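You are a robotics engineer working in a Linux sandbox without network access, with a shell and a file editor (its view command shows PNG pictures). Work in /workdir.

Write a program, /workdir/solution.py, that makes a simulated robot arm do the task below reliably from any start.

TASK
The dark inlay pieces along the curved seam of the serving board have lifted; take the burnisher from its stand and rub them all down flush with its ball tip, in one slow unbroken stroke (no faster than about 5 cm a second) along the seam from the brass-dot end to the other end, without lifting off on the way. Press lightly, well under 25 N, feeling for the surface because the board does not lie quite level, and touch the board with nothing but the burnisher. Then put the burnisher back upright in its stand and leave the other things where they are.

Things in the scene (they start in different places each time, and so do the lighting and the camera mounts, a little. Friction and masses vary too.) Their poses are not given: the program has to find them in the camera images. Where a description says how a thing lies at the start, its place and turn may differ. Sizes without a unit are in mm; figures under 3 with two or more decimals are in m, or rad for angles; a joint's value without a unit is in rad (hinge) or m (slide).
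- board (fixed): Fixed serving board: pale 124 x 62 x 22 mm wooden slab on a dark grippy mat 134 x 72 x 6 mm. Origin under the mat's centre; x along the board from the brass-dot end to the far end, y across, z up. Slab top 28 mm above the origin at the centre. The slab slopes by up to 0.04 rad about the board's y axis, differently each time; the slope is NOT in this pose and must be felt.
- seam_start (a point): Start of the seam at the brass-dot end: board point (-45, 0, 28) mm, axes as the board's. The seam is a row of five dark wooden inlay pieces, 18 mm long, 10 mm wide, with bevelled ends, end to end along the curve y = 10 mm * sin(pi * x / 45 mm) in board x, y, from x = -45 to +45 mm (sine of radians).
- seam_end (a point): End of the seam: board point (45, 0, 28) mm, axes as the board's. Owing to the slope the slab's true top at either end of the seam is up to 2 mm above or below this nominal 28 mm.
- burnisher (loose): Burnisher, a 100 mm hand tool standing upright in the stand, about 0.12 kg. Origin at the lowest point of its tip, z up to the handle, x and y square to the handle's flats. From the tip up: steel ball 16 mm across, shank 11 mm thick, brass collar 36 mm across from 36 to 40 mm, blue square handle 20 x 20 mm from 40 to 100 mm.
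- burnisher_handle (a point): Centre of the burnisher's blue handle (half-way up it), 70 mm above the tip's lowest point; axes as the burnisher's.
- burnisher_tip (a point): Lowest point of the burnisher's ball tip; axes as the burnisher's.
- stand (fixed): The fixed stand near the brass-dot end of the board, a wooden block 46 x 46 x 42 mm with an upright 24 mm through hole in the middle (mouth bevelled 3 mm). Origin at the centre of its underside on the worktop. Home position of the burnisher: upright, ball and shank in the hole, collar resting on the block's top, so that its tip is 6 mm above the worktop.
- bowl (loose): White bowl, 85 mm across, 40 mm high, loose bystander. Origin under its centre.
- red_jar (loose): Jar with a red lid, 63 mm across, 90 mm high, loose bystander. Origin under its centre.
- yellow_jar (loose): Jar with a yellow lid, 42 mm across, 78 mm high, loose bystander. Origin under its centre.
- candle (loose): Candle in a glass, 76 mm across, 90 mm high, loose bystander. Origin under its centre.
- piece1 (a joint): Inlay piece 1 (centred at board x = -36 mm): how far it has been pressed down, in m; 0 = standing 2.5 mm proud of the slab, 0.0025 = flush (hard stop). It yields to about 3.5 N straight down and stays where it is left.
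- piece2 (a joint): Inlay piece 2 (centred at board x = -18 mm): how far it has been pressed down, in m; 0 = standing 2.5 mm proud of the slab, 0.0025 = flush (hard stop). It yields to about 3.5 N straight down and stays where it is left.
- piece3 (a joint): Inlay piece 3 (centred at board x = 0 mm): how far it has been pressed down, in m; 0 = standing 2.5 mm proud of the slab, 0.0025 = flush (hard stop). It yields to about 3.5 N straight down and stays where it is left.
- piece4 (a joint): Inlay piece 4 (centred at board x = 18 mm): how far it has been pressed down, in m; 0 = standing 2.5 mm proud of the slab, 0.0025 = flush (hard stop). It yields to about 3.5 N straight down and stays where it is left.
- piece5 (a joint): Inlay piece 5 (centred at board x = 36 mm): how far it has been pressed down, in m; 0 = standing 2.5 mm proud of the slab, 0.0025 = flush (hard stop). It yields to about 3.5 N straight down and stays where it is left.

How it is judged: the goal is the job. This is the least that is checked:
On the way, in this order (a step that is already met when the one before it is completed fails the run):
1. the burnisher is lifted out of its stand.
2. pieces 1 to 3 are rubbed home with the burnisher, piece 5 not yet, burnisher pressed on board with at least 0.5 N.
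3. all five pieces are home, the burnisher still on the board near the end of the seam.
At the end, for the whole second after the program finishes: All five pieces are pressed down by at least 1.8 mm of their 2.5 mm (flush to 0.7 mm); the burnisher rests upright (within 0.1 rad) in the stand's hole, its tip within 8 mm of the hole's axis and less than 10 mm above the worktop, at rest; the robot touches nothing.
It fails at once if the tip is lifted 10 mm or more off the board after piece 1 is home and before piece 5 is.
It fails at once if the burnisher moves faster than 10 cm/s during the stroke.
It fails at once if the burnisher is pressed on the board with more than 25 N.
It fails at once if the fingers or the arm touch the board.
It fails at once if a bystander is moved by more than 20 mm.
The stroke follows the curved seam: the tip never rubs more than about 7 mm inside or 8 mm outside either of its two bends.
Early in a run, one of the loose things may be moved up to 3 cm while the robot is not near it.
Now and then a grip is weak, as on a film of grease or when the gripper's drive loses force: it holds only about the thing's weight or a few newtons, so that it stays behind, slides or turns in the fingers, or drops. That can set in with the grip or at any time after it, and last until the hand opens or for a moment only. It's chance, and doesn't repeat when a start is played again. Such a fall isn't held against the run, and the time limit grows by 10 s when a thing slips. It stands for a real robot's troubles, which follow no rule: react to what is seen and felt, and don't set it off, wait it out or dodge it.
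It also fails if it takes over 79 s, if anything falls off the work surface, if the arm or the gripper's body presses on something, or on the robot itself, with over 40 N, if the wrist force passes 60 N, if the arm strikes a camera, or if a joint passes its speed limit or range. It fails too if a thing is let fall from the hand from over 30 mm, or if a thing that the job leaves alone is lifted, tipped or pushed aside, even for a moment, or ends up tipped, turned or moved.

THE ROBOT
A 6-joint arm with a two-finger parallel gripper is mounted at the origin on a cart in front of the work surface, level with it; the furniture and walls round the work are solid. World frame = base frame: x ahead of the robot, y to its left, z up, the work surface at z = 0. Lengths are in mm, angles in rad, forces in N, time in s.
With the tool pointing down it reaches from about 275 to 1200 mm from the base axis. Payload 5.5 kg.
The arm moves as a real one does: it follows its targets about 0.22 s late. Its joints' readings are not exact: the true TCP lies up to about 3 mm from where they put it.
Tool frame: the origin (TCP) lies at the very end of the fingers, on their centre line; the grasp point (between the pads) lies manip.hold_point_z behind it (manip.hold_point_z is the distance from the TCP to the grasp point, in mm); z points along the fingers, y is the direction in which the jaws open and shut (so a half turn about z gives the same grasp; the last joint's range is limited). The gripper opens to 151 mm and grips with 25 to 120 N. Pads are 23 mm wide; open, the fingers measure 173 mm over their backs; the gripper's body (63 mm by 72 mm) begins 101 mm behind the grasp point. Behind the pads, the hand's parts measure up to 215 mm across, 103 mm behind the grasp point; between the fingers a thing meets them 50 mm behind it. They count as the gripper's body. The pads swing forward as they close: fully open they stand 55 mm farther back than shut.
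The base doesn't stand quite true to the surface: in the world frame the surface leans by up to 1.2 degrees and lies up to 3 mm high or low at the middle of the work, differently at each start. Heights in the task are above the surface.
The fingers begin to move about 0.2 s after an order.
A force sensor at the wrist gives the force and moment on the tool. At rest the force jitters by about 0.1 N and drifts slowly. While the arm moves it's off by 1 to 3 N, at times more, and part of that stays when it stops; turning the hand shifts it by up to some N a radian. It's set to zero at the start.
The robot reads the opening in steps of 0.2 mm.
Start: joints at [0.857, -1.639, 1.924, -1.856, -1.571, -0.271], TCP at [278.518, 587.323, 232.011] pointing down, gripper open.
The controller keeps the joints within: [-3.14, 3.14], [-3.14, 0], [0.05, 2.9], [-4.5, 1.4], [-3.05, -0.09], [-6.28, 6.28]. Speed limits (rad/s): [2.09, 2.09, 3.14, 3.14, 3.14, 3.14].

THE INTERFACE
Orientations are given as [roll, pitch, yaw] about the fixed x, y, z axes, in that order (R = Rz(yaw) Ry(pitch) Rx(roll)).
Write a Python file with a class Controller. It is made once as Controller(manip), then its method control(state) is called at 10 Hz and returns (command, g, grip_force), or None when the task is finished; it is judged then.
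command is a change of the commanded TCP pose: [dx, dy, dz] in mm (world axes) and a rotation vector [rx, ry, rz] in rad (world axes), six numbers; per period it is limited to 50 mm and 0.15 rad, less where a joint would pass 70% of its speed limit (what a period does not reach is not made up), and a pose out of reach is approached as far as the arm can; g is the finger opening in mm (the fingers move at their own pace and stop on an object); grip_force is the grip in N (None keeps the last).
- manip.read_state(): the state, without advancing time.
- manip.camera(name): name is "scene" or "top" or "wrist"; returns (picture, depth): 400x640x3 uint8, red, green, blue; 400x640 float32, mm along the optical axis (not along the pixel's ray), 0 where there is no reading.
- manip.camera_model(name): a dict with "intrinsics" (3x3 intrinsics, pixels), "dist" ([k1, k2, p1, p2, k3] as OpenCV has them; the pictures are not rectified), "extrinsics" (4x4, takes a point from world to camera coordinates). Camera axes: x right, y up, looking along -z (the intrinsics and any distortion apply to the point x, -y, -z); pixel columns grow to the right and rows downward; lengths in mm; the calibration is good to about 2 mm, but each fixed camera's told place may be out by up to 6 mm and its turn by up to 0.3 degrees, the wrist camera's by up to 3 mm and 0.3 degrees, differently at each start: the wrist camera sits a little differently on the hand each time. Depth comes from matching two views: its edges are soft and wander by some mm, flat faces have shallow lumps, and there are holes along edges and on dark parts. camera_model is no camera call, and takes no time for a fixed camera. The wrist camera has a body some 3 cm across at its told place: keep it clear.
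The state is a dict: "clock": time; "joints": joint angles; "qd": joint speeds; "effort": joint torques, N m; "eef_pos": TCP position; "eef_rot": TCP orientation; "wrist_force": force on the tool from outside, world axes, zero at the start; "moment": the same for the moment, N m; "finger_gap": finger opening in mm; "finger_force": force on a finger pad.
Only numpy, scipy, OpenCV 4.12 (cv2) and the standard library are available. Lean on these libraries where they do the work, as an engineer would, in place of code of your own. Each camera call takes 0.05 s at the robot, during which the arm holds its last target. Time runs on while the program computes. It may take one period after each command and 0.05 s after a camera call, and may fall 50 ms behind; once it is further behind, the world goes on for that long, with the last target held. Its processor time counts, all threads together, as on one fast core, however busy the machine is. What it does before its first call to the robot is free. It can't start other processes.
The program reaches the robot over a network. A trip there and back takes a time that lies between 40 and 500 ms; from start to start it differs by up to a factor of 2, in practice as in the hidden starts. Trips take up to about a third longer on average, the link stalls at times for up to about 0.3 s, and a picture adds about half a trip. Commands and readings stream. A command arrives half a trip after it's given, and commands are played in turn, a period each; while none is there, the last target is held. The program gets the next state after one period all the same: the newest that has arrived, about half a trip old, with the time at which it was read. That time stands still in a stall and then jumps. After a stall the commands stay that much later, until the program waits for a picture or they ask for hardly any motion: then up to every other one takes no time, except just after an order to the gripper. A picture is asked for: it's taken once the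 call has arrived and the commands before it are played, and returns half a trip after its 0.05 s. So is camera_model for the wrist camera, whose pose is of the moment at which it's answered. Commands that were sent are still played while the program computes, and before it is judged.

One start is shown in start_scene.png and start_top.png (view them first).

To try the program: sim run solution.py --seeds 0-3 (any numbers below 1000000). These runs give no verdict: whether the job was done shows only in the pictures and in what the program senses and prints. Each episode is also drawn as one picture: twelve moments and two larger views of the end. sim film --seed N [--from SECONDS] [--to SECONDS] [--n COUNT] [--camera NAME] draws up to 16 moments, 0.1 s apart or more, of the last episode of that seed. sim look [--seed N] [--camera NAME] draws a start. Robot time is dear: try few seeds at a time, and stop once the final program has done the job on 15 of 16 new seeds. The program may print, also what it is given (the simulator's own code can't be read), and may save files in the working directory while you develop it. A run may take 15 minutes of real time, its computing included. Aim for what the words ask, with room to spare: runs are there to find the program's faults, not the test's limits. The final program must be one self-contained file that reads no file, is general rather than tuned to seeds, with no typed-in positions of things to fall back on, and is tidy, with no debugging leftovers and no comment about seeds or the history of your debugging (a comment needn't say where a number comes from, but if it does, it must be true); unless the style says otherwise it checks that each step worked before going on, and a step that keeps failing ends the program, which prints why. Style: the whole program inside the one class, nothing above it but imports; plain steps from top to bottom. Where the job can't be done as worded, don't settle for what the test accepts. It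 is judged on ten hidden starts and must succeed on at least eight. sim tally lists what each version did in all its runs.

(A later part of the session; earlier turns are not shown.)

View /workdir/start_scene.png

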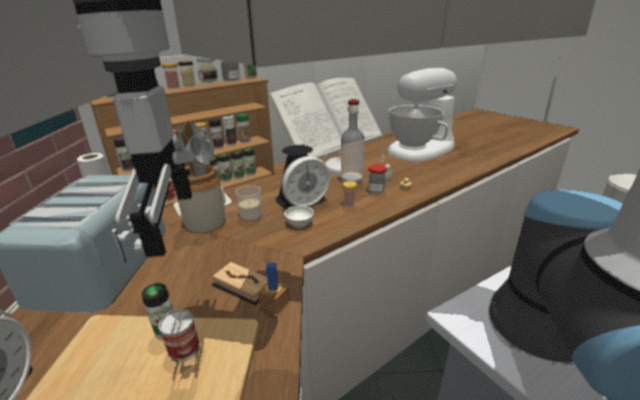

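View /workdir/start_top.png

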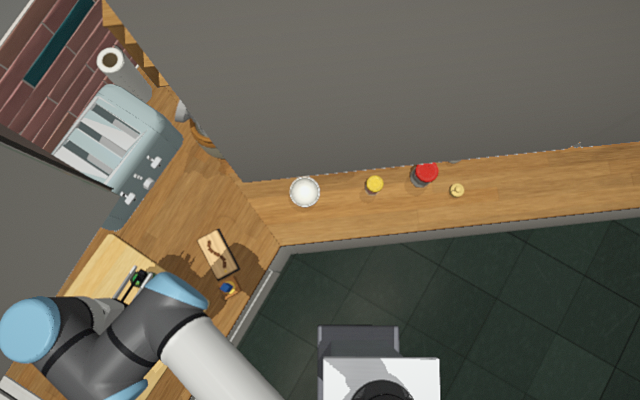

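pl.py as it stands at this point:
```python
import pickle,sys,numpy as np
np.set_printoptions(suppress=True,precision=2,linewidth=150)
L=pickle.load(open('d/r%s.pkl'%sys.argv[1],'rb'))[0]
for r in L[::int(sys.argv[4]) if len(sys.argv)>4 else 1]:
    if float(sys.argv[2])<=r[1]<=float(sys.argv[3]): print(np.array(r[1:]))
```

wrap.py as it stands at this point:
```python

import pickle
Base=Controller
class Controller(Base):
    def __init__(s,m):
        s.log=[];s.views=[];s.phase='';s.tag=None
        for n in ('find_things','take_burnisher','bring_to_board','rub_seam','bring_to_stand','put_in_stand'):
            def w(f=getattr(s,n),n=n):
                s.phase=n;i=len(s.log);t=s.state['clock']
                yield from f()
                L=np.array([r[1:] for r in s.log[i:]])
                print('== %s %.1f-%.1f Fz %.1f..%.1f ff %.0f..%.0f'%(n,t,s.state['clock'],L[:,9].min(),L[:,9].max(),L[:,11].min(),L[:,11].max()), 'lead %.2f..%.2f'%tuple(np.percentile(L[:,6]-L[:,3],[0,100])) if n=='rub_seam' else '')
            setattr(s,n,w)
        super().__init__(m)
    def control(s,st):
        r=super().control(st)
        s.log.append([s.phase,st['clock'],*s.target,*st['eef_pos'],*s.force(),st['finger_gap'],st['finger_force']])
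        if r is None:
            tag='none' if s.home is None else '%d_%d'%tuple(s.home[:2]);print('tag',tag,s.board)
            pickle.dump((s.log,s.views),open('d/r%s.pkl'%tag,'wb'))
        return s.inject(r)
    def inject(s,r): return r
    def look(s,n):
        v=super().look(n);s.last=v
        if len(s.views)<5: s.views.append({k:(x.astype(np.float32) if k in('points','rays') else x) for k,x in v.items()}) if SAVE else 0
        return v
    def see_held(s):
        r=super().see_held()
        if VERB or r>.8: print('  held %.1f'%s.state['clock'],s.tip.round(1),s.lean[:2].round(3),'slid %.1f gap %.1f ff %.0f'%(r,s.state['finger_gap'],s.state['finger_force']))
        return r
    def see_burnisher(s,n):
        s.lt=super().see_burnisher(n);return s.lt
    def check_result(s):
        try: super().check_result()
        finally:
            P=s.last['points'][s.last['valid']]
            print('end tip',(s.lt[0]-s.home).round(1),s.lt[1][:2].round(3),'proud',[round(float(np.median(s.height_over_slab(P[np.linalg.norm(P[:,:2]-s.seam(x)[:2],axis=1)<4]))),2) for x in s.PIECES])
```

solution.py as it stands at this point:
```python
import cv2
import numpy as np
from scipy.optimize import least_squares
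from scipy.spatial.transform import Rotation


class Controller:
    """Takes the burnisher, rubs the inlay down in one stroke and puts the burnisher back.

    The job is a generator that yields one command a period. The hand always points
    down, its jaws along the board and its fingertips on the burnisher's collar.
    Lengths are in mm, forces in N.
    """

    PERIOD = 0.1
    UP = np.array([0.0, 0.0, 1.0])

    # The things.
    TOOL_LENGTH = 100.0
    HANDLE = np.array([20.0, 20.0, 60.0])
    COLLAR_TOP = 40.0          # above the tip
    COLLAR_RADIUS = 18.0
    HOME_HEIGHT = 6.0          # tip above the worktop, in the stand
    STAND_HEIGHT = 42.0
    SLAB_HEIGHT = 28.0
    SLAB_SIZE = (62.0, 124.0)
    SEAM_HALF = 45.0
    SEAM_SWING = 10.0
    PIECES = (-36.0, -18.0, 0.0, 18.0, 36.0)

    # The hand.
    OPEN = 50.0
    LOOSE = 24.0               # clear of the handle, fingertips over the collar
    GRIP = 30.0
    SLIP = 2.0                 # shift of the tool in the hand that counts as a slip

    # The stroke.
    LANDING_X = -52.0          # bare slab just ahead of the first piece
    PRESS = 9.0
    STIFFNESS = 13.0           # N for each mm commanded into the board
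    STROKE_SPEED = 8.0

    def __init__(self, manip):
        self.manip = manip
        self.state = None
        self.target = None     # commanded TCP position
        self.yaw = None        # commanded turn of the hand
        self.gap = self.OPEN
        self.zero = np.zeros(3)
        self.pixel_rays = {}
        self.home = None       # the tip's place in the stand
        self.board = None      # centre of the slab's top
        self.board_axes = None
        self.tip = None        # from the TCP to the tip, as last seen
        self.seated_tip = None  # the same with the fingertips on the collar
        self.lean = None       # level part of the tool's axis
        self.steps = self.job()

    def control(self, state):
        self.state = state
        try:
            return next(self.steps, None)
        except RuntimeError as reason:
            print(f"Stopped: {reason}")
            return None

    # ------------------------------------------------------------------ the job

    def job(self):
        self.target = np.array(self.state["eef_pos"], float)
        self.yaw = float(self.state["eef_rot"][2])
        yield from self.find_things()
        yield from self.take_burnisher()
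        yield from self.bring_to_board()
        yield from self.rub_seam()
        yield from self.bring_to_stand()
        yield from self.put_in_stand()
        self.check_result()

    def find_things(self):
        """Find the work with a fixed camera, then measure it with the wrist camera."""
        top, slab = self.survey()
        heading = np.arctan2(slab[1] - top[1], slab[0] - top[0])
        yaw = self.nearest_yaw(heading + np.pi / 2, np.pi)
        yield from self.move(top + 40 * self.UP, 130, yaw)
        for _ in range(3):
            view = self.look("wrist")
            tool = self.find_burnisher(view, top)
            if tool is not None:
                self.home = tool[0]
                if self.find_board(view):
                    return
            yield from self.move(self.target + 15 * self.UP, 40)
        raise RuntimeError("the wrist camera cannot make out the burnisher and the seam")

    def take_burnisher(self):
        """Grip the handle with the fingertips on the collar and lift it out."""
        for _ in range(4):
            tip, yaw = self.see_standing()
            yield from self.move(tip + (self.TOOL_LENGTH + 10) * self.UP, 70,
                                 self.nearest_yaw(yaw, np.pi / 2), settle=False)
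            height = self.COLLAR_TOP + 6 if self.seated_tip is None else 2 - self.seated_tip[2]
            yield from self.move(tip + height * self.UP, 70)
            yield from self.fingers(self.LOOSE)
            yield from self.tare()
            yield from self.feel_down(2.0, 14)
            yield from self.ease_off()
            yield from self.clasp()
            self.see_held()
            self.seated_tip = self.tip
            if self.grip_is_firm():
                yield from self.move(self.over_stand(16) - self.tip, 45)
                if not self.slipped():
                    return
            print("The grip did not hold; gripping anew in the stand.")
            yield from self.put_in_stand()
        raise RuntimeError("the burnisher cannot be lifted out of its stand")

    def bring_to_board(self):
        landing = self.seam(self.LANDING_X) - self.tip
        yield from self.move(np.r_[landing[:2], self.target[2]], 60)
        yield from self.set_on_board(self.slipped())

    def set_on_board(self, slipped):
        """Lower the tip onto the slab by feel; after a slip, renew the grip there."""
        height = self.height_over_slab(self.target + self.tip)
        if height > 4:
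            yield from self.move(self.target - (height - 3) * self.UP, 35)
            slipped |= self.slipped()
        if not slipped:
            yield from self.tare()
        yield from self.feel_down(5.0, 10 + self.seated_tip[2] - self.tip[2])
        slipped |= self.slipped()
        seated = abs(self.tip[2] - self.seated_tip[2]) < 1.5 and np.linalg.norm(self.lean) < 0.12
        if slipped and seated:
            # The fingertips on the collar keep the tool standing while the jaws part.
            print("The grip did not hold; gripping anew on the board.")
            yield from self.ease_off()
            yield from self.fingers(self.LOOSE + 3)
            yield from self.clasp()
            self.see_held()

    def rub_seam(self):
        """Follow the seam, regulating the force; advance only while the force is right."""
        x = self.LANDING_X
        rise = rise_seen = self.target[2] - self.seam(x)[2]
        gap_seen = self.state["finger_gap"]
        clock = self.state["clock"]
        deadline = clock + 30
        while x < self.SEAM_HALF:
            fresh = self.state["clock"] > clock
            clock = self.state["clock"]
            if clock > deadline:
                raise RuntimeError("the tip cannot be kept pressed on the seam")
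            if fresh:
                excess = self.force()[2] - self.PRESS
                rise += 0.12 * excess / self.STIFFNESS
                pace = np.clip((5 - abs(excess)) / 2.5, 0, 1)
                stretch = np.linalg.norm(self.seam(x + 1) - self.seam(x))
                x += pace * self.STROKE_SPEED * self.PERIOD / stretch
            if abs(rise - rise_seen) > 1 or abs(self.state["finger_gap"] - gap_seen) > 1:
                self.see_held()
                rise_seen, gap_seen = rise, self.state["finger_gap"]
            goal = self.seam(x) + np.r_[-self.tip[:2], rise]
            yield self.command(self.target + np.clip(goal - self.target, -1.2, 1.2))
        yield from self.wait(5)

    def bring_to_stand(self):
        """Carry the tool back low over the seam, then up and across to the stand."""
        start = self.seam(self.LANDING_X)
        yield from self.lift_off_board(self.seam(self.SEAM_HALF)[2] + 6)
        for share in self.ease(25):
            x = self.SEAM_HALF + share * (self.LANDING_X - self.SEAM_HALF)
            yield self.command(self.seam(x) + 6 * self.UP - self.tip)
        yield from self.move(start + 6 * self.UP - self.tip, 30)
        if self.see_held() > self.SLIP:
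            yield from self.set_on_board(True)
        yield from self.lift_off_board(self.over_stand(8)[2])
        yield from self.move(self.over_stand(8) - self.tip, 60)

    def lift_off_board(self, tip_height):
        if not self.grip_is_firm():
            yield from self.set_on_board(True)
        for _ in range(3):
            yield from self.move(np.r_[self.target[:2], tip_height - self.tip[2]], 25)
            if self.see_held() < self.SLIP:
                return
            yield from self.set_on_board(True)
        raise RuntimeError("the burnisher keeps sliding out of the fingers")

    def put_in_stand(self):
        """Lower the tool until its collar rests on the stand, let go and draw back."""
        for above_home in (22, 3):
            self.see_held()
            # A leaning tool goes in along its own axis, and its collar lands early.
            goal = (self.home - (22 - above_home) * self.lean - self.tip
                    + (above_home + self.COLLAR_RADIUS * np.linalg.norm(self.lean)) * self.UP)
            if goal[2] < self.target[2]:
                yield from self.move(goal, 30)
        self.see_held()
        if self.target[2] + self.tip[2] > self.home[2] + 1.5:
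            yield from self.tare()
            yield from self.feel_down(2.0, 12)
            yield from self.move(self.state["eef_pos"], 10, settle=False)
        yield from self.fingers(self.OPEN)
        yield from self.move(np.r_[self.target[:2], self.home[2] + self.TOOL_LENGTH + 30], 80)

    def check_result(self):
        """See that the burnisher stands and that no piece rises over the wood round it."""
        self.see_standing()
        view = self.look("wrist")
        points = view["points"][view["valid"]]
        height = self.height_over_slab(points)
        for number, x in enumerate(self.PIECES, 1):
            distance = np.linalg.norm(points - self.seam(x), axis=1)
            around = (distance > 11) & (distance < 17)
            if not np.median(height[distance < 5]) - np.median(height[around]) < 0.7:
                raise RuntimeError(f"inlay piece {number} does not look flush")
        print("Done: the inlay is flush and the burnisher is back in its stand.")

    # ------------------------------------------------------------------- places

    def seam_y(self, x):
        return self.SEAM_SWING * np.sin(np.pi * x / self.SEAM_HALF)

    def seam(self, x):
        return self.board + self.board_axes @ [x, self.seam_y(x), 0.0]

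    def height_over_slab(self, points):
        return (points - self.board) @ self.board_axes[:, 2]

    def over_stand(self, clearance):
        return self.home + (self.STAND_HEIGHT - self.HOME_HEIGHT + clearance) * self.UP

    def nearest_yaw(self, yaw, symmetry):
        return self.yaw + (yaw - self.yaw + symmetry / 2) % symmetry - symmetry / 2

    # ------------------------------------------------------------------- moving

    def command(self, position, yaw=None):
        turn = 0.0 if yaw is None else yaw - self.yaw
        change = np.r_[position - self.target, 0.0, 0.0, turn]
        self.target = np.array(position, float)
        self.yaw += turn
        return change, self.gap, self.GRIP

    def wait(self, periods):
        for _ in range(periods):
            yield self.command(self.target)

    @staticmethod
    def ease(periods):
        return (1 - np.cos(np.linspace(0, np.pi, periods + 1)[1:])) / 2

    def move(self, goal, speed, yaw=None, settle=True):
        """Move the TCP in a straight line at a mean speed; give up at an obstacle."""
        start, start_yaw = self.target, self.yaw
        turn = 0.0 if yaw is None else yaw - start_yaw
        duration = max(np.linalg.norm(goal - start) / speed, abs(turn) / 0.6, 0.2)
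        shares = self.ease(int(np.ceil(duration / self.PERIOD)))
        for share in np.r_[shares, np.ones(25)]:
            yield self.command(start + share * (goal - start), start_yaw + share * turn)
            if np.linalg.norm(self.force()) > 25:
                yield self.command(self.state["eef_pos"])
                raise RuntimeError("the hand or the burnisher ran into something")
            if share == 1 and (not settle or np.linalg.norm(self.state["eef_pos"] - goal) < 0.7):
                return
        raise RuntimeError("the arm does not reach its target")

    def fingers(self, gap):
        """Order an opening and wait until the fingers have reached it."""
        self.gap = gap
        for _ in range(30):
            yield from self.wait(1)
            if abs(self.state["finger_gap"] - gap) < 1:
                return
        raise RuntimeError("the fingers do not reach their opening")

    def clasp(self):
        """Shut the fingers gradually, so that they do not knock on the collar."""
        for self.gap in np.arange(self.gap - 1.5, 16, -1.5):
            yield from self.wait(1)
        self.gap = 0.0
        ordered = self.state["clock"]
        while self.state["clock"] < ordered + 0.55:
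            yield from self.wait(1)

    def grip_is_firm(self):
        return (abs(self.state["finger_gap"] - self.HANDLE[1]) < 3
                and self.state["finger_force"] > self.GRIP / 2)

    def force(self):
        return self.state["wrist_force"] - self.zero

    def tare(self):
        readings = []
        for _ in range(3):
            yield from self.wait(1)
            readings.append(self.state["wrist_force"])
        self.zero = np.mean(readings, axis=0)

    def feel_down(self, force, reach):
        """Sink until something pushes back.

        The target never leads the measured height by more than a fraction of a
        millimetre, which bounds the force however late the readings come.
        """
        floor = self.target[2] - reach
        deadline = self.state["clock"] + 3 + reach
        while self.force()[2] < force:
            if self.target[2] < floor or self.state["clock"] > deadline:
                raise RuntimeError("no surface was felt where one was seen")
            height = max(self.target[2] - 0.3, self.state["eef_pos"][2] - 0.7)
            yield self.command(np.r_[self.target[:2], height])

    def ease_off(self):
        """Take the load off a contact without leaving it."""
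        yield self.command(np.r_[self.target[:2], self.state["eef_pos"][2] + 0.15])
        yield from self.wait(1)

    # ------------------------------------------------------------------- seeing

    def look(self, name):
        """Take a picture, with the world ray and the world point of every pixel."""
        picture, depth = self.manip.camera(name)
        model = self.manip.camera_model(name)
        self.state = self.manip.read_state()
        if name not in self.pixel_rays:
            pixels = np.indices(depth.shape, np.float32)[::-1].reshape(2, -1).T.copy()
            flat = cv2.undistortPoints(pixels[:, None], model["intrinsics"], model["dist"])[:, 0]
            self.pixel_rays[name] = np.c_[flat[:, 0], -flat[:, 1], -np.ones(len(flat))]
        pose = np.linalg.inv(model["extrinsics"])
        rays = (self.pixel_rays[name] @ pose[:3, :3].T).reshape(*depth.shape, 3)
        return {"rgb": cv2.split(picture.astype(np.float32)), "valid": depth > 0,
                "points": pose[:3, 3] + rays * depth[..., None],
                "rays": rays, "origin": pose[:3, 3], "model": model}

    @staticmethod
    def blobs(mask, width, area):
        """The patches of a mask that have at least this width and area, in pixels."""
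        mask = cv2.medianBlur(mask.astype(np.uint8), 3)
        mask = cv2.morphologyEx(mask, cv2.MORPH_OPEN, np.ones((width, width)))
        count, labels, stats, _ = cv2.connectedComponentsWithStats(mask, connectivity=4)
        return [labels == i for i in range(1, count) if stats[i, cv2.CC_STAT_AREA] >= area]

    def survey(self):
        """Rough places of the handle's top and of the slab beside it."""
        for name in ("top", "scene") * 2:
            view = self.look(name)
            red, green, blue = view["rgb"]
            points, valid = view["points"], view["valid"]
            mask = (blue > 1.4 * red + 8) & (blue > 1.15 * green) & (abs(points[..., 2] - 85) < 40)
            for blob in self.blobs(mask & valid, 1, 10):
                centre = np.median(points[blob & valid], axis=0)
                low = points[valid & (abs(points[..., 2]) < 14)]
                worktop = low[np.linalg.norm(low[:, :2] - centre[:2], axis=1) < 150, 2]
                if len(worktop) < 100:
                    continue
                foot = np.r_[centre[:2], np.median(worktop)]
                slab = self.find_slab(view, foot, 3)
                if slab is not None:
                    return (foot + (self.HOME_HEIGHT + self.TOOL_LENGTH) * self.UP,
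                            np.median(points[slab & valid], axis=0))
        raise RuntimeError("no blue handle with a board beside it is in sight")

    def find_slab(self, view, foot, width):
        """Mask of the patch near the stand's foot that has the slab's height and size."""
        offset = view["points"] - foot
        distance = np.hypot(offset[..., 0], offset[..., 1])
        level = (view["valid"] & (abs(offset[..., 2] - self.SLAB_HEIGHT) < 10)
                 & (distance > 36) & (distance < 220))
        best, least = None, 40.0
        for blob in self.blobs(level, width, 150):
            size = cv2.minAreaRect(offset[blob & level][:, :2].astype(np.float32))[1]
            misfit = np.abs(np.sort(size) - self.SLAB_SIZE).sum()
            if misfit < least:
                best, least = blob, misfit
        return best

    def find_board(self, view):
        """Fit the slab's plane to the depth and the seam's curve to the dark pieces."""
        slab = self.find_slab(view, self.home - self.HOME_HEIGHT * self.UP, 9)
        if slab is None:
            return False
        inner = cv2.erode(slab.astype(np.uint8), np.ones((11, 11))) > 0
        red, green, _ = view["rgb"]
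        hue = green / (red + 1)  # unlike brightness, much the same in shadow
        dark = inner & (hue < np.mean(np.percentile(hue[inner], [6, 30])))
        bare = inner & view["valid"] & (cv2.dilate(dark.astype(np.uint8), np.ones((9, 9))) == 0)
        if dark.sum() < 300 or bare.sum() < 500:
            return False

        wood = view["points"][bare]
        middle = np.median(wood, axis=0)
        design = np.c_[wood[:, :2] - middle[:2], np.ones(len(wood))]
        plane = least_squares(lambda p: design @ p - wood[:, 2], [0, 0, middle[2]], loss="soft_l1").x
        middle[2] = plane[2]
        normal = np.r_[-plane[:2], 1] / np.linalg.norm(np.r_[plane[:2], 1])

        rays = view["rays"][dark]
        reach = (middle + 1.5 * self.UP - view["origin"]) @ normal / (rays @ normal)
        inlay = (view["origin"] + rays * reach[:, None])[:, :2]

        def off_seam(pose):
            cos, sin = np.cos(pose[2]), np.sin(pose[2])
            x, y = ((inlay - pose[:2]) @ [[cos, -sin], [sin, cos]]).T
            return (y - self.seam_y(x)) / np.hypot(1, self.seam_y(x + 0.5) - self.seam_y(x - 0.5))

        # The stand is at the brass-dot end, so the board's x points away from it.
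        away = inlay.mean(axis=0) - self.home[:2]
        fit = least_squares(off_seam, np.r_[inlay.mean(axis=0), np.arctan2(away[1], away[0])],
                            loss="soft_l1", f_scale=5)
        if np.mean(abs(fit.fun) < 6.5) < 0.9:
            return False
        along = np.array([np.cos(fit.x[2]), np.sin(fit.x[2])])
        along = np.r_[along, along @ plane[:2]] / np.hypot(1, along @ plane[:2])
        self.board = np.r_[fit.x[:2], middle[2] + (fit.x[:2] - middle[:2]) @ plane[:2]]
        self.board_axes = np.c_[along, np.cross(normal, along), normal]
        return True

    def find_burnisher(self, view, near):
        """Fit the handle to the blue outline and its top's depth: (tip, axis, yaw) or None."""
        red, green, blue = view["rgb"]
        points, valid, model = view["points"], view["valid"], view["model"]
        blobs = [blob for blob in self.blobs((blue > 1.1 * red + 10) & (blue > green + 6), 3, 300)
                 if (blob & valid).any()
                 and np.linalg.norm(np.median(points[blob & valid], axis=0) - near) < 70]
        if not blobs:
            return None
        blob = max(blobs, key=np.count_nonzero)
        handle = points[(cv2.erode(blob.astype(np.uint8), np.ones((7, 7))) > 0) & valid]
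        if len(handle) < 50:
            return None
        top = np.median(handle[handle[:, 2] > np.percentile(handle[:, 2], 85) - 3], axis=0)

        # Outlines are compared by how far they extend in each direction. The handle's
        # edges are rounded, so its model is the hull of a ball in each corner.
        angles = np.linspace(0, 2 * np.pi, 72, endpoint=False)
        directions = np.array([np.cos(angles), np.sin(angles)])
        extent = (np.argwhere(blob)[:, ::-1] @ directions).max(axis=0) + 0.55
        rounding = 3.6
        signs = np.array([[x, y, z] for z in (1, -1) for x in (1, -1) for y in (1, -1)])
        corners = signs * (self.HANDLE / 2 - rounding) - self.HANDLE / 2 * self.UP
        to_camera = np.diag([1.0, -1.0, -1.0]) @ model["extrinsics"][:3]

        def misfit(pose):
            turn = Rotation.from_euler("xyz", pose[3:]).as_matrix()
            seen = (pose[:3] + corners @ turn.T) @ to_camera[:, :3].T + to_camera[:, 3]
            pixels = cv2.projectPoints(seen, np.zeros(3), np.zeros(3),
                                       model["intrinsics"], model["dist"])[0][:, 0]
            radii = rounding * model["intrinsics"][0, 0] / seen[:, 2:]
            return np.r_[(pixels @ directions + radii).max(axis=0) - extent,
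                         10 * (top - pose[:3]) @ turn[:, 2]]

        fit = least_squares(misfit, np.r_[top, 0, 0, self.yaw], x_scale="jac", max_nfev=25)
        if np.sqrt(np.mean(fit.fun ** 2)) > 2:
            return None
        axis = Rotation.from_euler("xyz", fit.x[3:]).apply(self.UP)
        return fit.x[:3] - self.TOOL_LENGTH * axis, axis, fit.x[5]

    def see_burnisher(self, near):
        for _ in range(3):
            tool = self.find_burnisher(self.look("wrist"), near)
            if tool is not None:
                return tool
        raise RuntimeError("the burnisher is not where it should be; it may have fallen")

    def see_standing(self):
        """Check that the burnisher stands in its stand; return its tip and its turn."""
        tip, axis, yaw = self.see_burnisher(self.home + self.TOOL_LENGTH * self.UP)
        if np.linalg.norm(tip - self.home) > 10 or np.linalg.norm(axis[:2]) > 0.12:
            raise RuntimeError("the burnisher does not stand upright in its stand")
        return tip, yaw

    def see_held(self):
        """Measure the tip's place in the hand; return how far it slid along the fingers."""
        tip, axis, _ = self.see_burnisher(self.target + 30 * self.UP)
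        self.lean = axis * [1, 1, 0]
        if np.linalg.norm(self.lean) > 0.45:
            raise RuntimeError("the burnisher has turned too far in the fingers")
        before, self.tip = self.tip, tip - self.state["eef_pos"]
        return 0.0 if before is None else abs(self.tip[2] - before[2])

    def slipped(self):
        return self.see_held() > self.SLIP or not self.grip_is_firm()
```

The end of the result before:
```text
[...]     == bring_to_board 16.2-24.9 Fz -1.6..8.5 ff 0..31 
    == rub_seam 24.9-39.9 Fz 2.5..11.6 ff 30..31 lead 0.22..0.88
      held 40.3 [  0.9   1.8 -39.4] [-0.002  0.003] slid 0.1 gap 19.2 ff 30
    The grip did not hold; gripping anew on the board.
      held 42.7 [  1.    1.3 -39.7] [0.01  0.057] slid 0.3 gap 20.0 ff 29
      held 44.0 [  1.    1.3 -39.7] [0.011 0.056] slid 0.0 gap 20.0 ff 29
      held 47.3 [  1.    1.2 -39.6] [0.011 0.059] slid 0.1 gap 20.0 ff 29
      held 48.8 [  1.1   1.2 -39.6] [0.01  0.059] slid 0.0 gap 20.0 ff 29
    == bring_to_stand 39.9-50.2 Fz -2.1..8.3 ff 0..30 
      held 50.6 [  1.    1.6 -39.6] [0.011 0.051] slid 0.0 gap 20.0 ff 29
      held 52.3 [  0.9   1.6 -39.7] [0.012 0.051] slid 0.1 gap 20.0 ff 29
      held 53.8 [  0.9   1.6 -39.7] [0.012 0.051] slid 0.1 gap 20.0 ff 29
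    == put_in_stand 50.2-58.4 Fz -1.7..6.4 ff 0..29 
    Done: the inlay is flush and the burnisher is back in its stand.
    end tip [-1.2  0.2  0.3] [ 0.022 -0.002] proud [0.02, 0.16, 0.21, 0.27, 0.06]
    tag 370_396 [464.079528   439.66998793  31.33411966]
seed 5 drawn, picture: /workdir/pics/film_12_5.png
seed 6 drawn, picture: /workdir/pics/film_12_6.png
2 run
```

```bash
cd /workdir; python3 - <<'E'
import numpy as np
def seg(p,a,b):
    t=np.clip((p-a)@(b-a)/((b-a)@(b-a)),0,1);return np.linalg.norm(p-a-t*(b-a))
for e,h in [((542,471),.44),((563,406),.35),((510,487),.34),((580,490),.45),((595,400),.2),((530,530),.7)]:
  o=[]
  for tilt in (0,.17):
    w=np.array(e)-431*np.sin(tilt)*np.array([np.cos(h),np.sin(h)])
    a=np.arctan2(w[1],w[0])-np.arcsin(174/np.linalg.norm(w));r=np.array([np.cos(a),np.sin(a)]);l=np.array([-r[1],r[0]])
    O=[np.array([555,323])+t*np.array([.12,-1]) for t in range(0,300,5)]+[np.array([525,563])+t*np.array([-.88,.48]) for t in range(0,300,5)]
    o.append(round(min(min(seg(p,w,w-120*r),seg(p,w-120*r,w-120*r-175*l)) for p in O)))
  print(e,'axis-to-cupboard distance upright / leaning',o)
s=open('solution.py').read()
def rep(a,b):
    global s
    assert s.count(a)==1,a
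    s=s.replace(a,b)
def between(a,b,new):
    global s
    s=s[:s.index(a)]+new+s[s.index(b):]
rep('''The hand always points
    down, its jaws along the board and its fingertips on the burnisher's collar.
    Lengths are in mm, forces in N.''','''The hand points down, its
    jaws along the board and its fingertips on the burnisher's collar. Over the board it
    tilts back about the ball; positions are those the TCP would have without that tilt.
    Lengths are in mm, forces in N.''')
rep("    COLLAR_RADIUS = 18.0\n","    COLLAR_RADIUS = 18.0\n    BALL_RADIUS = 8.0\n")
rep("    PRESS = 9.0\n","    TILT = 0.17                # keeps the arm's wrist back from the wall cupboards\n    PRESS = 9.0\n")
rep("        self.gap = self.OPEN\n","        self.tilt = 0.0\n        self.gap = self.OPEN\n")
rep('''        yaw = self.nearest_yaw(heading + np.pi / 2, np.pi)
''','''        yaw = self.nearest_yaw(heading + np.pi / 2, 2 * np.pi)
''')
between("    def command","    def wait",'''    def hand_pose(self):
        """The commanded position and rotation of the real, tilted hand."""
        rotation = Rotation.from_euler("xz", [-self.tilt, self.yaw])
        from_ball = (self.COLLAR_TOP - self.BALL_RADIUS) * self.UP
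        return self.target - from_ball + rotation.apply(from_ball), rotation

    def position(self):
        """The measured counterpart of the target."""
        pointing = Rotation.from_euler("xyz", self.state["eef_rot"]).apply(self.UP)
        return self.state["eef_pos"] + (self.COLLAR_TOP - self.BALL_RADIUS) * (pointing + self.UP)

    def command(self, position, angles=None):
        old_place, old_rotation = self.hand_pose()
        self.target = np.array(position, float)
        if angles is not None:
            self.yaw, self.tilt = angles
        place, rotation = self.hand_pose()
        change = np.r_[place - old_place, (rotation * old_rotation.inv()).as_rotvec()]
        return change, self.gap, self.GRIP

''')
between("    def move","    def fingers",'''    def move(self, goal, speed, yaw=None, tilt=None, settle=True):
        """Move in a straight line at a mean speed; give up at an obstacle."""
        start, angles = self.target, np.array([self.yaw, self.tilt])
        turn = [self.yaw if yaw is None else yaw, self.tilt if tilt is None else tilt] - angles
        duration = max(np.linalg.norm(goal - start) / speed, *abs(turn) / [0.6, 0.2], 0.2)
        shares = self.ease(int(np.ceil(duration / self.PERIOD)))
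        for share in np.r_[shares, np.ones(25)]:
            yield self.command(start + share * (goal - start), angles + share * turn)
            if np.linalg.norm(self.force()) > 25:
                yield self.command(self.position())
                raise RuntimeError("the hand or the burnisher ran into something")
            if share == 1 and (not settle or np.linalg.norm(self.position() - goal) < 0.7):
                return
        raise RuntimeError("the arm does not reach its target")

''')
rep("def feel_down(self, force, reach):","def feel_down(self, force, reach, lead=1.0):")
rep('''by more than a fraction of a
        millimetre, which bounds''','''by more than `lead`,
        which bounds''')
rep('max(self.target[2] - 0.3, self.state["eef_pos"][2] - 0.7)','max(self.target[2] - 0.4 * lead, self.position()[2] - lead)')
rep('self.state["eef_pos"][2] + 0.15','self.position()[2] + 0.15')
rep("self.seated_tip[2] - self.tip[2])","self.seated_tip[2] - self.tip[2], lead=0.7)")
rep('tip - self.state["eef_pos"]','tip - self.position()')
rep("return fit.x[:3] - self.TOOL_LENGTH * axis, axis, fit.x[5]","ball = fit.x[:3] - (self.TOOL_LENGTH - self.BALL_RADIUS) * axis\n        return ball - self.BALL_RADIUS * self.UP, axis, fit.x[5]")
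rep("        self.lean = axis * [1, 1, 0]\n","        self.lean = (axis - self.hand_pose()[1].apply(self.UP)) * [1, 1, 0]\n")
rep("# level part of the tool's axis","# of the tool's axis from the hand's")
rep("self.target[2]], 60)","self.target[2]], 60, tilt=self.TILT)")
rep("self.over_stand(8) - self.tip, 60)","self.over_stand(8) - self.tip, 60, tilt=0.0)")
rep('yield from self.move(self.state["eef_pos"], 10, settle=False)','yield from self.ease_off()')
rep("in (22, 3):","in (22, 2):")
rep("self.home[2] + 1.5","self.home[2] + 1")
rep('''                if not self.slipped():
                    return
''','''                slid = self.see_held()
                # A short slide that has stopped does no harm.
                if self.grip_is_firm() and (slid < 1 or slid < 6 and self.see_held() < 0.4):
                    return
''')
rep('''        for above_home in (22, 2):
            self.see_held()
''','''        for above_home in (42, 22, 2):
            self.see_held()
''')
rep("(22 - above_home) * self.lean","max(22 - above_home, 0) * self.lean")
open('solution.py','w').write(s)
E
sed -i "s/\*st\['eef_pos'\]/*s.position()/" wrap.py
cat > inj.py <<'E'
    def lift_off_board(s,h):
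        if not hasattr(s,'once'):
            s.once=1; yield from s.set_on_board(True)
        yield from super().lift_off_board(h)
E
(cat solution.py; echo "SAVE=0;VERB=1"; cat wrap.py inj.py) > dev.py; sim run dev.py --seeds 5,7
```

```text
(542, 471) axis-to-cupboard distance upright / leaning [48, 116]
(563, 406) axis-to-cupboard distance upright / leaning [55, 84]
(510, 487) axis-to-cupboard distance upright / leaning [69, 128]
(580, 490) axis-to-cupboard distance upright / leaning [8, 76]
(595, 400) axis-to-cupboard distance upright / leaning [29, 70]
(530, 530) axis-to-cupboard distance upright / leaning [33, 95]
seed 5: ran (55.74 s, 0.13 s of it while the program computed)
  peaks (forces smoothed over 0.04 s; joint_speed as a share of its limit): {'wrist_N': 11.6, 'joint_speed': 0.33}
  printed:
    == find_things 0.0-2.9 Fz -0.5..1.3 ff 0..0 
      held 10.1 [  0.1   0.2 -42.4] [ 0.01  -0.027] slid 0.0 gap 19.0 ff 32
      held 12.0 [  0.4   0.4 -42.5] [ 0.007 -0.031] slid 0.1 gap 19.0 ff 32
    == take_burnisher 2.9-12.0 Fz -1.6..8.3 ff 0..32 
      held 13.7 [  0.7   0.6 -42.4] [ 0.009 -0.029] slid 0.1 gap 19.0 ff 32
      held 15.4 [  0.9   0.8 -42.4] [ 0.006 -0.031] slid 0.0 gap 19.0 ff 32
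      held 18.6 [  0.5   0.4 -42.4] [ 0.009 -0.027] slid 0.0 gap 19.0 ff 33
    == bring_to_board 12.0-18.6 Fz -1.8..4.9 ff 32..32 
    == rub_seam 18.6-32.9 Fz 7.2..11.5 ff 32..34 lead 0.29..0.61
      held 33.2 [  0.5   0.5 -42.4] [ 0.008 -0.029] slid 0.0 gap 19.0 ff 33
    The grip did not hold; gripping anew on the board.
      held 35.5 [  0.3   0.5 -42.7] [0.001 0.02 ] slid 0.2 gap 19.2 ff 30
      held 36.6 [  1.4   0.9 -46.9] [-0.001  0.019] slid 4.3 gap 18.8 ff 36
      held 38.7 [  0.9   0.8 -47.1] [0.003 0.02 ] slid 0.2 gap 18.8 ff 38
      held 39.8 [  1.4   0.9 -47.1] [-0.001  0.019] slid 0.0 gap 18.8 ff 36
      held 43.0 [  1.4   0.8 -47.1] [-0.001  0.019] slid 0.0 gap 18.8 ff 36
      held 44.4 [  1.5   0.8 -47. ] [-0.003  0.021] slid 0.1 gap 18.8 ff 36
    == bring_to_stand 32.9-45.8 Fz -1.2..8.3 ff 0..38 
      held 46.1 [  0.4   0.8 -47.1] [-0.005  0.013] slid 0.1 gap 18.8 ff 36
      held 47.0 [  0.5   0.9 -47.2] [-0.006  0.012] slid 0.1 gap 18.8 ff 36
      held 48.4 [  0.3   0.9 -47.1] [-0.003  0.012] slid 0.1 gap 18.8 ff 36
      held 49.8 [  0.5   0.9 -47.1] [-0.006  0.012] slid 0.0 gap 18.8 ff 36
    == put_in_stand 45.8-53.4 Fz -0.4..7.4 ff 0..38 
    Done: the inlay is flush and the burnisher is back in its stand.
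    end tip [-0.4 -0.1  0.1] [ 0.008 -0.013] proud [0.68, 0.31, 0.26, 0.19, 0.2]
    tag 408_408 [501.59214207 452.2220469   27.88966191]
seed 7: ran (63.35 s, 0.18 s of it while the program computed)
  peaks (forces smoothed over 0.04 s; joint_speed as a share of its limit): {'wrist_N': 11.19, 'joint_speed': 0.29}
  printed:
    == find_things 0.0-3.4 Fz -0.9..0.6 ff 0..0 
      held 11.6 [ -0.7   0.5 -40. ] [-0.006 -0.023] slid 0.0 gap 20.0 ff 2
    The grip did not hold; gripping anew in the stand.
      held 11.9 [ -0.7   0.5 -40. ] [-0.006 -0.023] slid 0.1 gap 20.0 ff 2
      held 12.2 [ -0.8   0.5 -40.1] [-0.005 -0.023] slid 0.1 gap 20.0 ff 2
      held 12.4 [ -0.7   0.5 -40.1] [-0.006 -0.023] slid 0.0 gap 20.0 ff 2
      held 12.7 [ -0.7   0.5 -40.1] [-0.006 -0.023] slid 0.0 gap 20.0 ff 2
    == put_in_stand 11.6-15.0 Fz -1.3..1.7 ff 0..2 
      held 21.0 [ -0.9   0.7 -40.2] [-0.004 -0.025] slid 0.2 gap 19.2 ff 30
      held 23.0 [ -0.8   0.7 -40.4] [-0.003 -0.025] slid 0.1 gap 19.2 ff 30
    == take_burnisher 3.4-23.0 Fz -1.6..7.6 ff 0..30 
      held 24.7 [ -1.3   0.2 -40.6] [ 0.006 -0.014] slid 0.2 gap 19.2 ff 30
      held 26.2 [ -1.2   0.2 -40.5] [ 0.003 -0.015] slid 0.1 gap 19.2 ff 30
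      held 29.5 [ -1.3   0.2 -40.6] [ 0.004 -0.015] slid 0.1 gap 19.2 ff 31
    == bring_to_board 23.0-29.5 Fz -1.5..4.4 ff 30..31 
    == rub_seam 29.5-43.8 Fz 7.2..11.1 ff 31..32 lead 0.39..0.63
      held 44.1 [ -1.1   0.2 -40.5] [ 0.002 -0.015] slid 0.1 gap 19.2 ff 31
    The grip did not hold; gripping anew on the board.
      held 46.3 [ -0.8   0.5 -40.6] [-0.007  0.023] slid 0.1 gap 19.4 ff 29
      held 47.4 [ -1.    0.6 -40.6] [-0.005  0.022] slid 0.0 gap 19.4 ff 29
      held 50.6 [ -0.9   0.5 -40.6] [-0.006  0.025] slid 0.0 gap 19.4 ff 29
      held 52.0 [ -0.9   0.5 -40.6] [-0.005  0.025] slid 0.0 gap 19.4 ff 29
    == bring_to_stand 43.8-53.3 Fz -0.6..8.0 ff 0..31 
      held 53.6 [ -0.7   0.8 -40.4] [-0.011  0.017] slid 0.2 gap 19.4 ff 29
      held 54.4 [ -0.7   0.8 -40.4] [-0.011  0.017] slid 0.0 gap 19.4 ff 29
      held 55.9 [ -0.9   0.8 -40.4] [-0.009  0.016] slid 0.0 gap 19.4 ff 29
      held 57.4 [ -0.9   0.8 -40.4] [-0.009  0.016] slid 0.0 gap 19.4 ff 29
    == put_in_stand 53.3-61.3 Fz -0.5..6.5 ff 0..30 
    Done: the inlay is flush and the burnisher is back in its stand.
    end tip [-0.3 -0.7  0. ] [-0.007  0.004] proud [0.41, -0.28, -0.09, 0.03, -0.54]
    tag 445_354 [531.92356611 403.35473311  31.53973998]
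seed 5 drawn, picture: /workdir/pics/film_14_5.png
seed 7 drawn, picture: /workdir/pics/film_14_7.png
2 run
```

```bash
cd /workdir; python3 pl.py 408_408 33 37; python3 - <<'E'
import pickle,numpy as np
for t in ('408_408','445_354'):
    L=np.array([r[1:] for r in pickle.load(open('d/r%s.pkl'%t,'rb'))[0] if r[0]=='rub_seam'])
    h=L[:,6]+L[:,9]/36;A=np.c_[L[:,4:6],np.ones(len(L))];print((h-A@np.linalg.lstsq(A,h)[0])[::5].round(2))
E
```

View /workdir/pics/film_14_5.png

```text
[ 33.32 542.11 470.78  71.2  542.5  471.1   71.04  -2.43  -0.21   8.3   19.01  32.8 ]
[ 33.4  542.11 470.78  71.2  542.48 471.1   71.05  -2.35  -0.33   8.17  19.01  32.77]
[ 33.52 542.11 470.78  71.2  542.43 471.05  71.17  -0.67   0.52   4.4   19.01  32.14]
[ 33.61 542.11 470.78  71.2  542.36 470.99  71.26   0.33   0.55   2.65  19.01  31.7 ]
[ 33.72 542.11 470.78  71.2  542.3  470.91  71.31   0.44   0.22   2.06  19.01  31.54]
[ 33.83 542.11 470.78  71.2  542.13 470.77  71.18  -0.95  -0.44   1.67  26.88   0.47]
[ 33.92 542.11 470.78  71.2  542.1  470.78  71.19   0.02  -0.11   1.15  27.07   0.15]
[ 33.94 542.11 470.78  71.2  542.11 470.78  71.19   0.04  -0.18   1.32  27.07   0.15]
[ 34.13 542.11 470.78  71.2  542.11 470.77  71.2    0.1   -0.16   1.26  27.07   0.14]
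[ 34.23 542.11 470.78  71.2  542.12 470.79  71.21  -0.03  -0.29   1.47  25.54   0.29]
[ 34.33 542.11 470.78  71.2  542.12 470.78  71.22  -0.37  -0.43   1.79  24.96   0.55]
[ 34.42 542.11 470.78  71.2  542.14 470.79  71.23   0.17  -0.1    1.28  24.     0.24]
[ 34.53 542.11 470.78  71.2  542.13 470.79  71.22  -0.44  -0.64   1.05  21.89   0.2 ]
[ 34.62 542.11 470.78  71.2  542.15 470.79  71.24   0.2   -0.05   1.35  20.93   0.23]
[ 34.73 542.11 470.78  71.2  542.2  470.81  71.28   0.15  -0.01   1.71  19.78   8.55]
[ 34.83 542.11 470.78  71.2  542.23 470.85  71.37  -0.51  -0.45   3.15  19.2   29.74]
[ 34.92 542.11 470.78  71.2  542.23 470.84  71.37  -0.57  -0.36   3.03  19.2   29.73]
[ 35.03 542.11 470.78  71.2  542.23 470.84  71.37  -0.5   -0.33   3.08  19.2   29.72]
[ 35.12 542.11 470.78  72.97 542.23 470.84  71.37  -0.5   -0.37   3.01  19.2   29.72]
[ 35.61 542.11 470.78  76.52 542.21 470.84  71.36  -0.5   -0.35   3.1   19.2   29.72]
[ 35.71 542.11 470.78  78.29 542.21 470.83  71.37  -0.37  -0.29   2.6   19.2   29.61]
[ 35.83 542.11 470.78  78.29 541.99 470.71  71.8    0.07  -0.28  -0.63  19.01  29.7 ]
[ 35.9  542.11 470.78  78.29 541.94 470.68  72.84   0.32   0.15  -0.48  19.01  29.71]
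[ 36.02 542.11 470.78  78.29 541.99 470.71  75.24   0.38   0.11  -0.26  19.01  29.69]
[ 36.12 542.11 470.78  78.29 542.06 470.75  76.91   0.41   0.39  -1.22  18.82  36.7 ]
[ 36.23 542.11 470.78  78.01 541.99 470.72  78.12   0.27   0.02  -0.14  18.82  36.35]
[ 36.66 542.11 470.78  77.73 541.99 470.72  78.14   0.21   0.06  -0.08  18.82  36.35]
[ 36.76 542.11 470.78  77.45 542.   470.72  78.15   0.22   0.05  -0.15  18.82  36.35]
[ 36.86 542.11 470.78  77.35 542.   470.72  78.05   0.21  -0.09  -0.3   18.82  36.35]
[ 36.96 542.11 470.78  77.15 541.99 470.71  77.85   0.18  -0.    -0.28  18.82  36.35]
[-0.06 -0.05 -0.06  0.03  0.02  0.05  0.04 -0.02  0.02 -0.    0.03  0.03
 -0.04 -0.01 -0.02  0.02  0.03 -0.01 -0.08  0.02  0.03  0.03  0.04  0.03
  0.02  0.03  0.02 -0.06 -0.09]
[-0.04 -0.05 -0.07  0.01  0.01  0.05  0.03 -0.04  0.01  0.01  0.04  0.02
 -0.07 -0.01  0.01  0.02  0.02 -0.04  0.    0.01  0.04  0.05 -0.04  0.02
  0.02  0.03  0.02 -0.09 -0.1 ]
```

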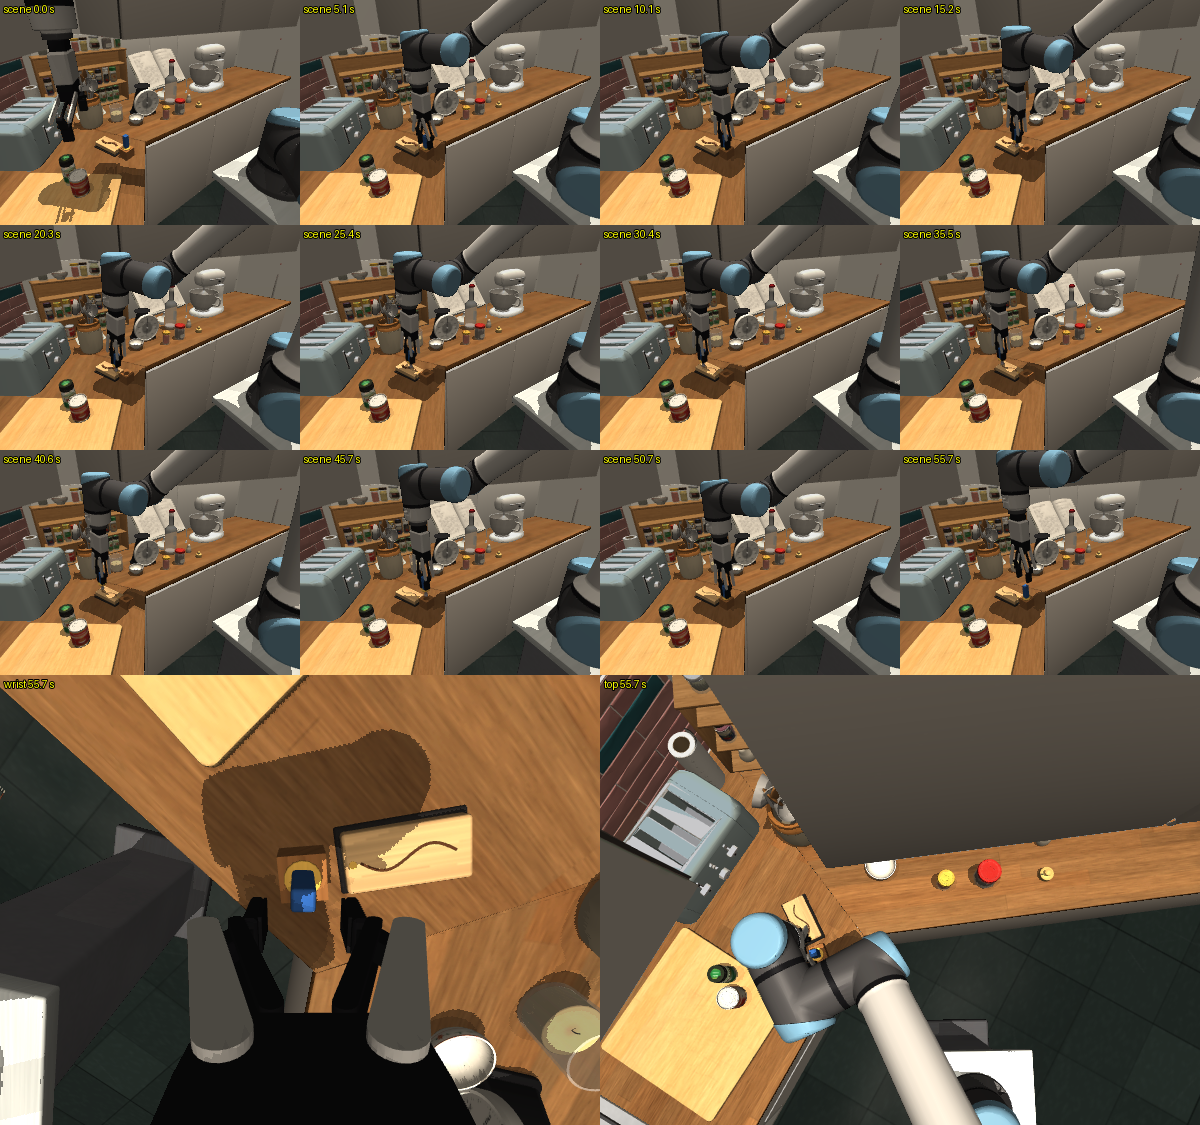

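```bash
cd /workdir; python3 - <<'E'
s=open('solution.py').read()
def rep(a,b):
    global s
    assert s.count(a)==1,a
    s=s.replace(a,b)
def between(a,b,new):
    global s
    s=s[:s.index(a)]+new+s[s.index(b):]
rep('''            yield from self.clasp()
            self.see_held()
            self.seated_tip''','''            yield from self.clasp()
            if not self.grip_is_firm():
                yield from self.regrip()
            self.see_held()
            self.seated_tip''')
rep('''            # The fingertips on the collar keep the tool standing while the jaws part.
            print("The grip did not hold; gripping anew on the board.")
            yield from self.ease_off()
            yield from self.fingers(self.LOOSE + 3)
            yield from self.clasp()
''','''            yield from self.ease_off()
            yield from self.regrip()
''')
rep("The grip did not hold; gripping anew in the stand.","The grip did not hold; starting again from the stand.")
rep('''    def grip_is_firm''','''    def regrip(self):
        """Part the jaws and shut them; the fingertips on the collar keep the tool standing."""
        print("The grip is weak; gripping anew.")
        yield from self.fingers(self.LOOSE + 3)
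        yield from self.clasp()

    def grip_is_firm''')
rep('''        for _ in range(3):
            yield from self.move(np.r_[self.target[:2], tip_height - self.tip[2]], 25)
            if self.see_held() < self.SLIP:
''','''        for attempt in range(4):
            yield from self.move(np.r_[self.target[:2], tip_height - self.tip[2]], 25)
            if self.see_held() < self.SLIP and (self.grip_is_firm() or attempt > 1):
''')
between("        for above_home in (42","            yield from self.tare()\n            yield from self.feel_down(2.0, 12)",'''        self.see_held()
        for above_home in (42, 22, 2):
            # A leaning tool goes in along its own axis, and its collar lands early.
            goal = (self.home - max(22 - above_home, 0) * self.lean - self.tip
                    + (above_home + self.COLLAR_RADIUS * np.linalg.norm(self.lean)) * self.UP)
            if goal[2] < self.target[2]:
                yield from self.move(goal, 30)
                self.see_held()
        if self.target[2] + self.tip[2] > self.home[2] + 1:
''')
open('solution.py','w').write(s)
E
cat > inj.py <<'E'
    weak=0;n=0
    def inject(s,r):
        if r is None: return r
        if s.phase==PH: s.n+=1
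        if s.n==NN and s.weak==0: s.weak=1;print('INJECT',s.state['clock'])
        if s.weak==1 and r[1]>22: s.weak=2
        return (r[0],20.05,r[2]) if s.weak==1 else r
E
(cat solution.py; echo "SAVE=0;VERB=1;PH='rub_seam';NN=10"; cat wrap.py inj.py) > dev.py; sim run dev.py --seeds 8
(cat solution.py; echo "SAVE=0;VERB=1;PH='bring_to_board';NN=9"; cat wrap.py inj.py) > dev.py; sim run dev.py --seeds 9
(cat solution.py; echo "SAVE=0;VERB=1;PH='bring_to_stand';NN=14"; cat wrap.py inj.py) > dev.py; sim run dev.py --seeds 10
```

```text
seed 8: ran (41.41 s, 0.13 s of it while the program computed)
  peaks (forces smoothed over 0.04 s; joint_speed as a share of its limit): {'wrist_N': 12.68, 'joint_speed': 0.37}
  printed:
    == find_things 0.0-3.4 Fz -0.9..0.8 ff 0..0 
      held 12.6 [ -1.3   0.8 -40.1] [-0.    -0.015] slid 0.0 gap 19.2 ff 30
      held 14.7 [ -1.3   0.8 -40.1] [ 0.    -0.015] slid 0.0 gap 19.0 ff 30
    == take_burnisher 3.4-14.7 Fz -1.7..8.6 ff 0..30 
      held 16.6 [ -1.2   0.4 -40.3] [-0.001 -0.004] slid 0.2 gap 19.0 ff 30
      held 18.2 [ -1.2   0.4 -40.3] [-0.    -0.004] slid 0.0 gap 19.0 ff 30
      held 22.2 [ -1.2   0.3 -40.3] [-0.004 -0.002] slid 0.0 gap 19.0 ff 31
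    == bring_to_board 14.7-22.2 Fz -1.9..4.3 ff 30..30 
    INJECT 23.0667
    == rub_seam 22.2-37.5 Fz 6.9..13.3 ff 3..31 lead 0.55..0.95
      held 37.9 [ -3.7  -9.4 -43.4] [0.003 0.32 ] slid 3.1 gap 20.0 ff 4
    Stopped: the burnisher is not where it should be; it may have fallen
    tag 367_389 [447.31181279 455.35548857  27.42527237]
seed 8 drawn, picture: /workdir/pics/film_15_8.png
1 run
seed 9: ran (4.75 s, 0.14 s of it while the program computed)
  peaks (forces smoothed over 0.04 s; joint_speed as a share of its limit): {'wrist_N': 0.54, 'joint_speed': 0.35}
  printed:
    == find_things 0.0-3.1 Fz -0.7..0.8 ff 0..0 
    Stopped: the burnisher does not stand upright in its stand
    tag 436_366 [506.97532719 446.53866972  24.95509785]
seed 9 drawn, picture: /workdir/pics/film_16_9.png
1 run
seed 10: stopped at 89.00 s: out of time (89.0 s, 0.13 s of it while the program computed)
  peaks (forces smoothed over 0.04 s; joint_speed as a share of its limit): {'wrist_N': 11.29, 'joint_speed': 0.28}
  printed:
    == find_things 0.0-3.3 Fz -0.8..0.7 ff 0..0 
      held 10.4 [ -2.1  -1.1 -42.3] [ 0.012 -0.025] slid 0.0 gap 19.2 ff 31
      held 12.5 [ -2.2  -0.8 -48. ] [ 0.013 -0.026] slid 5.7 gap 18.8 ff 36
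      held 12.8 [ -2.3  -0.9 -48.1] [ 0.014 -0.025] slid 0.1 gap 18.8 ff 36
    == take_burnisher 3.3-12.8 Fz -1.7..7.6 ff 0..36 
      held 14.6 [ -1.   -0.7 -48.4] [ 0.013 -0.019] slid 0.3 gap 18.8 ff 36
      held 16.0 [ -1.1  -0.6 -48.4] [ 0.013 -0.02 ] slid 0.0 gap 18.8 ff 36
      held 19.2 [ -1.4  -0.8 -48.5] [ 0.017 -0.018] slid 0.1 gap 18.8 ff 37
    == bring_to_board 12.8-19.2 Fz -1.3..4.0 ff 36..36 
    == rub_seam 19.2-33.8 Fz 5.4..11.7 ff 37..38 lead 0.56..0.86
      held 34.9 [ -1.1  -0.6 -48.4] [ 0.015 -0.021] slid 0.1 gap 18.8 ff 36
    INJECT 35.375
      held 38.0 [  0.3  -0.6 -55.3] [ 0.008 -0.01 ] slid 7.0 gap 20.0 ff 0
      held 44.0 [  0.1  -0.4 -50.5] [ 0.002 -0.02 ] slid 4.8 gap 20.2 ff 2
      held 44.2 [  0.1  -0.4 -50.4] [ 0.002 -0.02 ] slid 0.1 gap 20.2 ff 2
      held 45.9 [  2.5   1.  -73.7] [ 0.013 -0.008] slid 23.3 gap 20.0 ff 0
      held 53.2 [  2.3   1.  -66.9] [ 0.001 -0.014] slid 6.9 gap 20.2 ff 2
      held 54.9 [  3.8   2.3 -87.1] [ 0.017 -0.005] slid 20.3 gap 20.0 ff 1
      held 67.0 [  3.4   1.8 -74.5] [-0.001 -0.007] slid 12.6 gap 20.2 ff 2
      held 68.7 [  3.9   2.4 -87.5] [0.014 0.001] slid 13.0 gap 20.0 ff 1
      held 69.6 [  3.9   2.4 -87.5] [ 0.014 -0.   ] slid 0.0 gap 20.0 ff 1
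      held 83.4 [  3.3   2.2 -74.7] [-0.003 -0.007] slid 12.8 gap 20.2 ff 2
      held 85.1 [  3.7   2.5 -87.4] [0.013 0.008] slid 12.7 gap 20.0 ff 1
      held 86.0 [  3.7   2.6 -87.4] [0.013 0.006] slid 0.0 gap 20.0 ff 1
seed 10 drawn, picture: /workdir/pics/film_17_10.png
1 run
```

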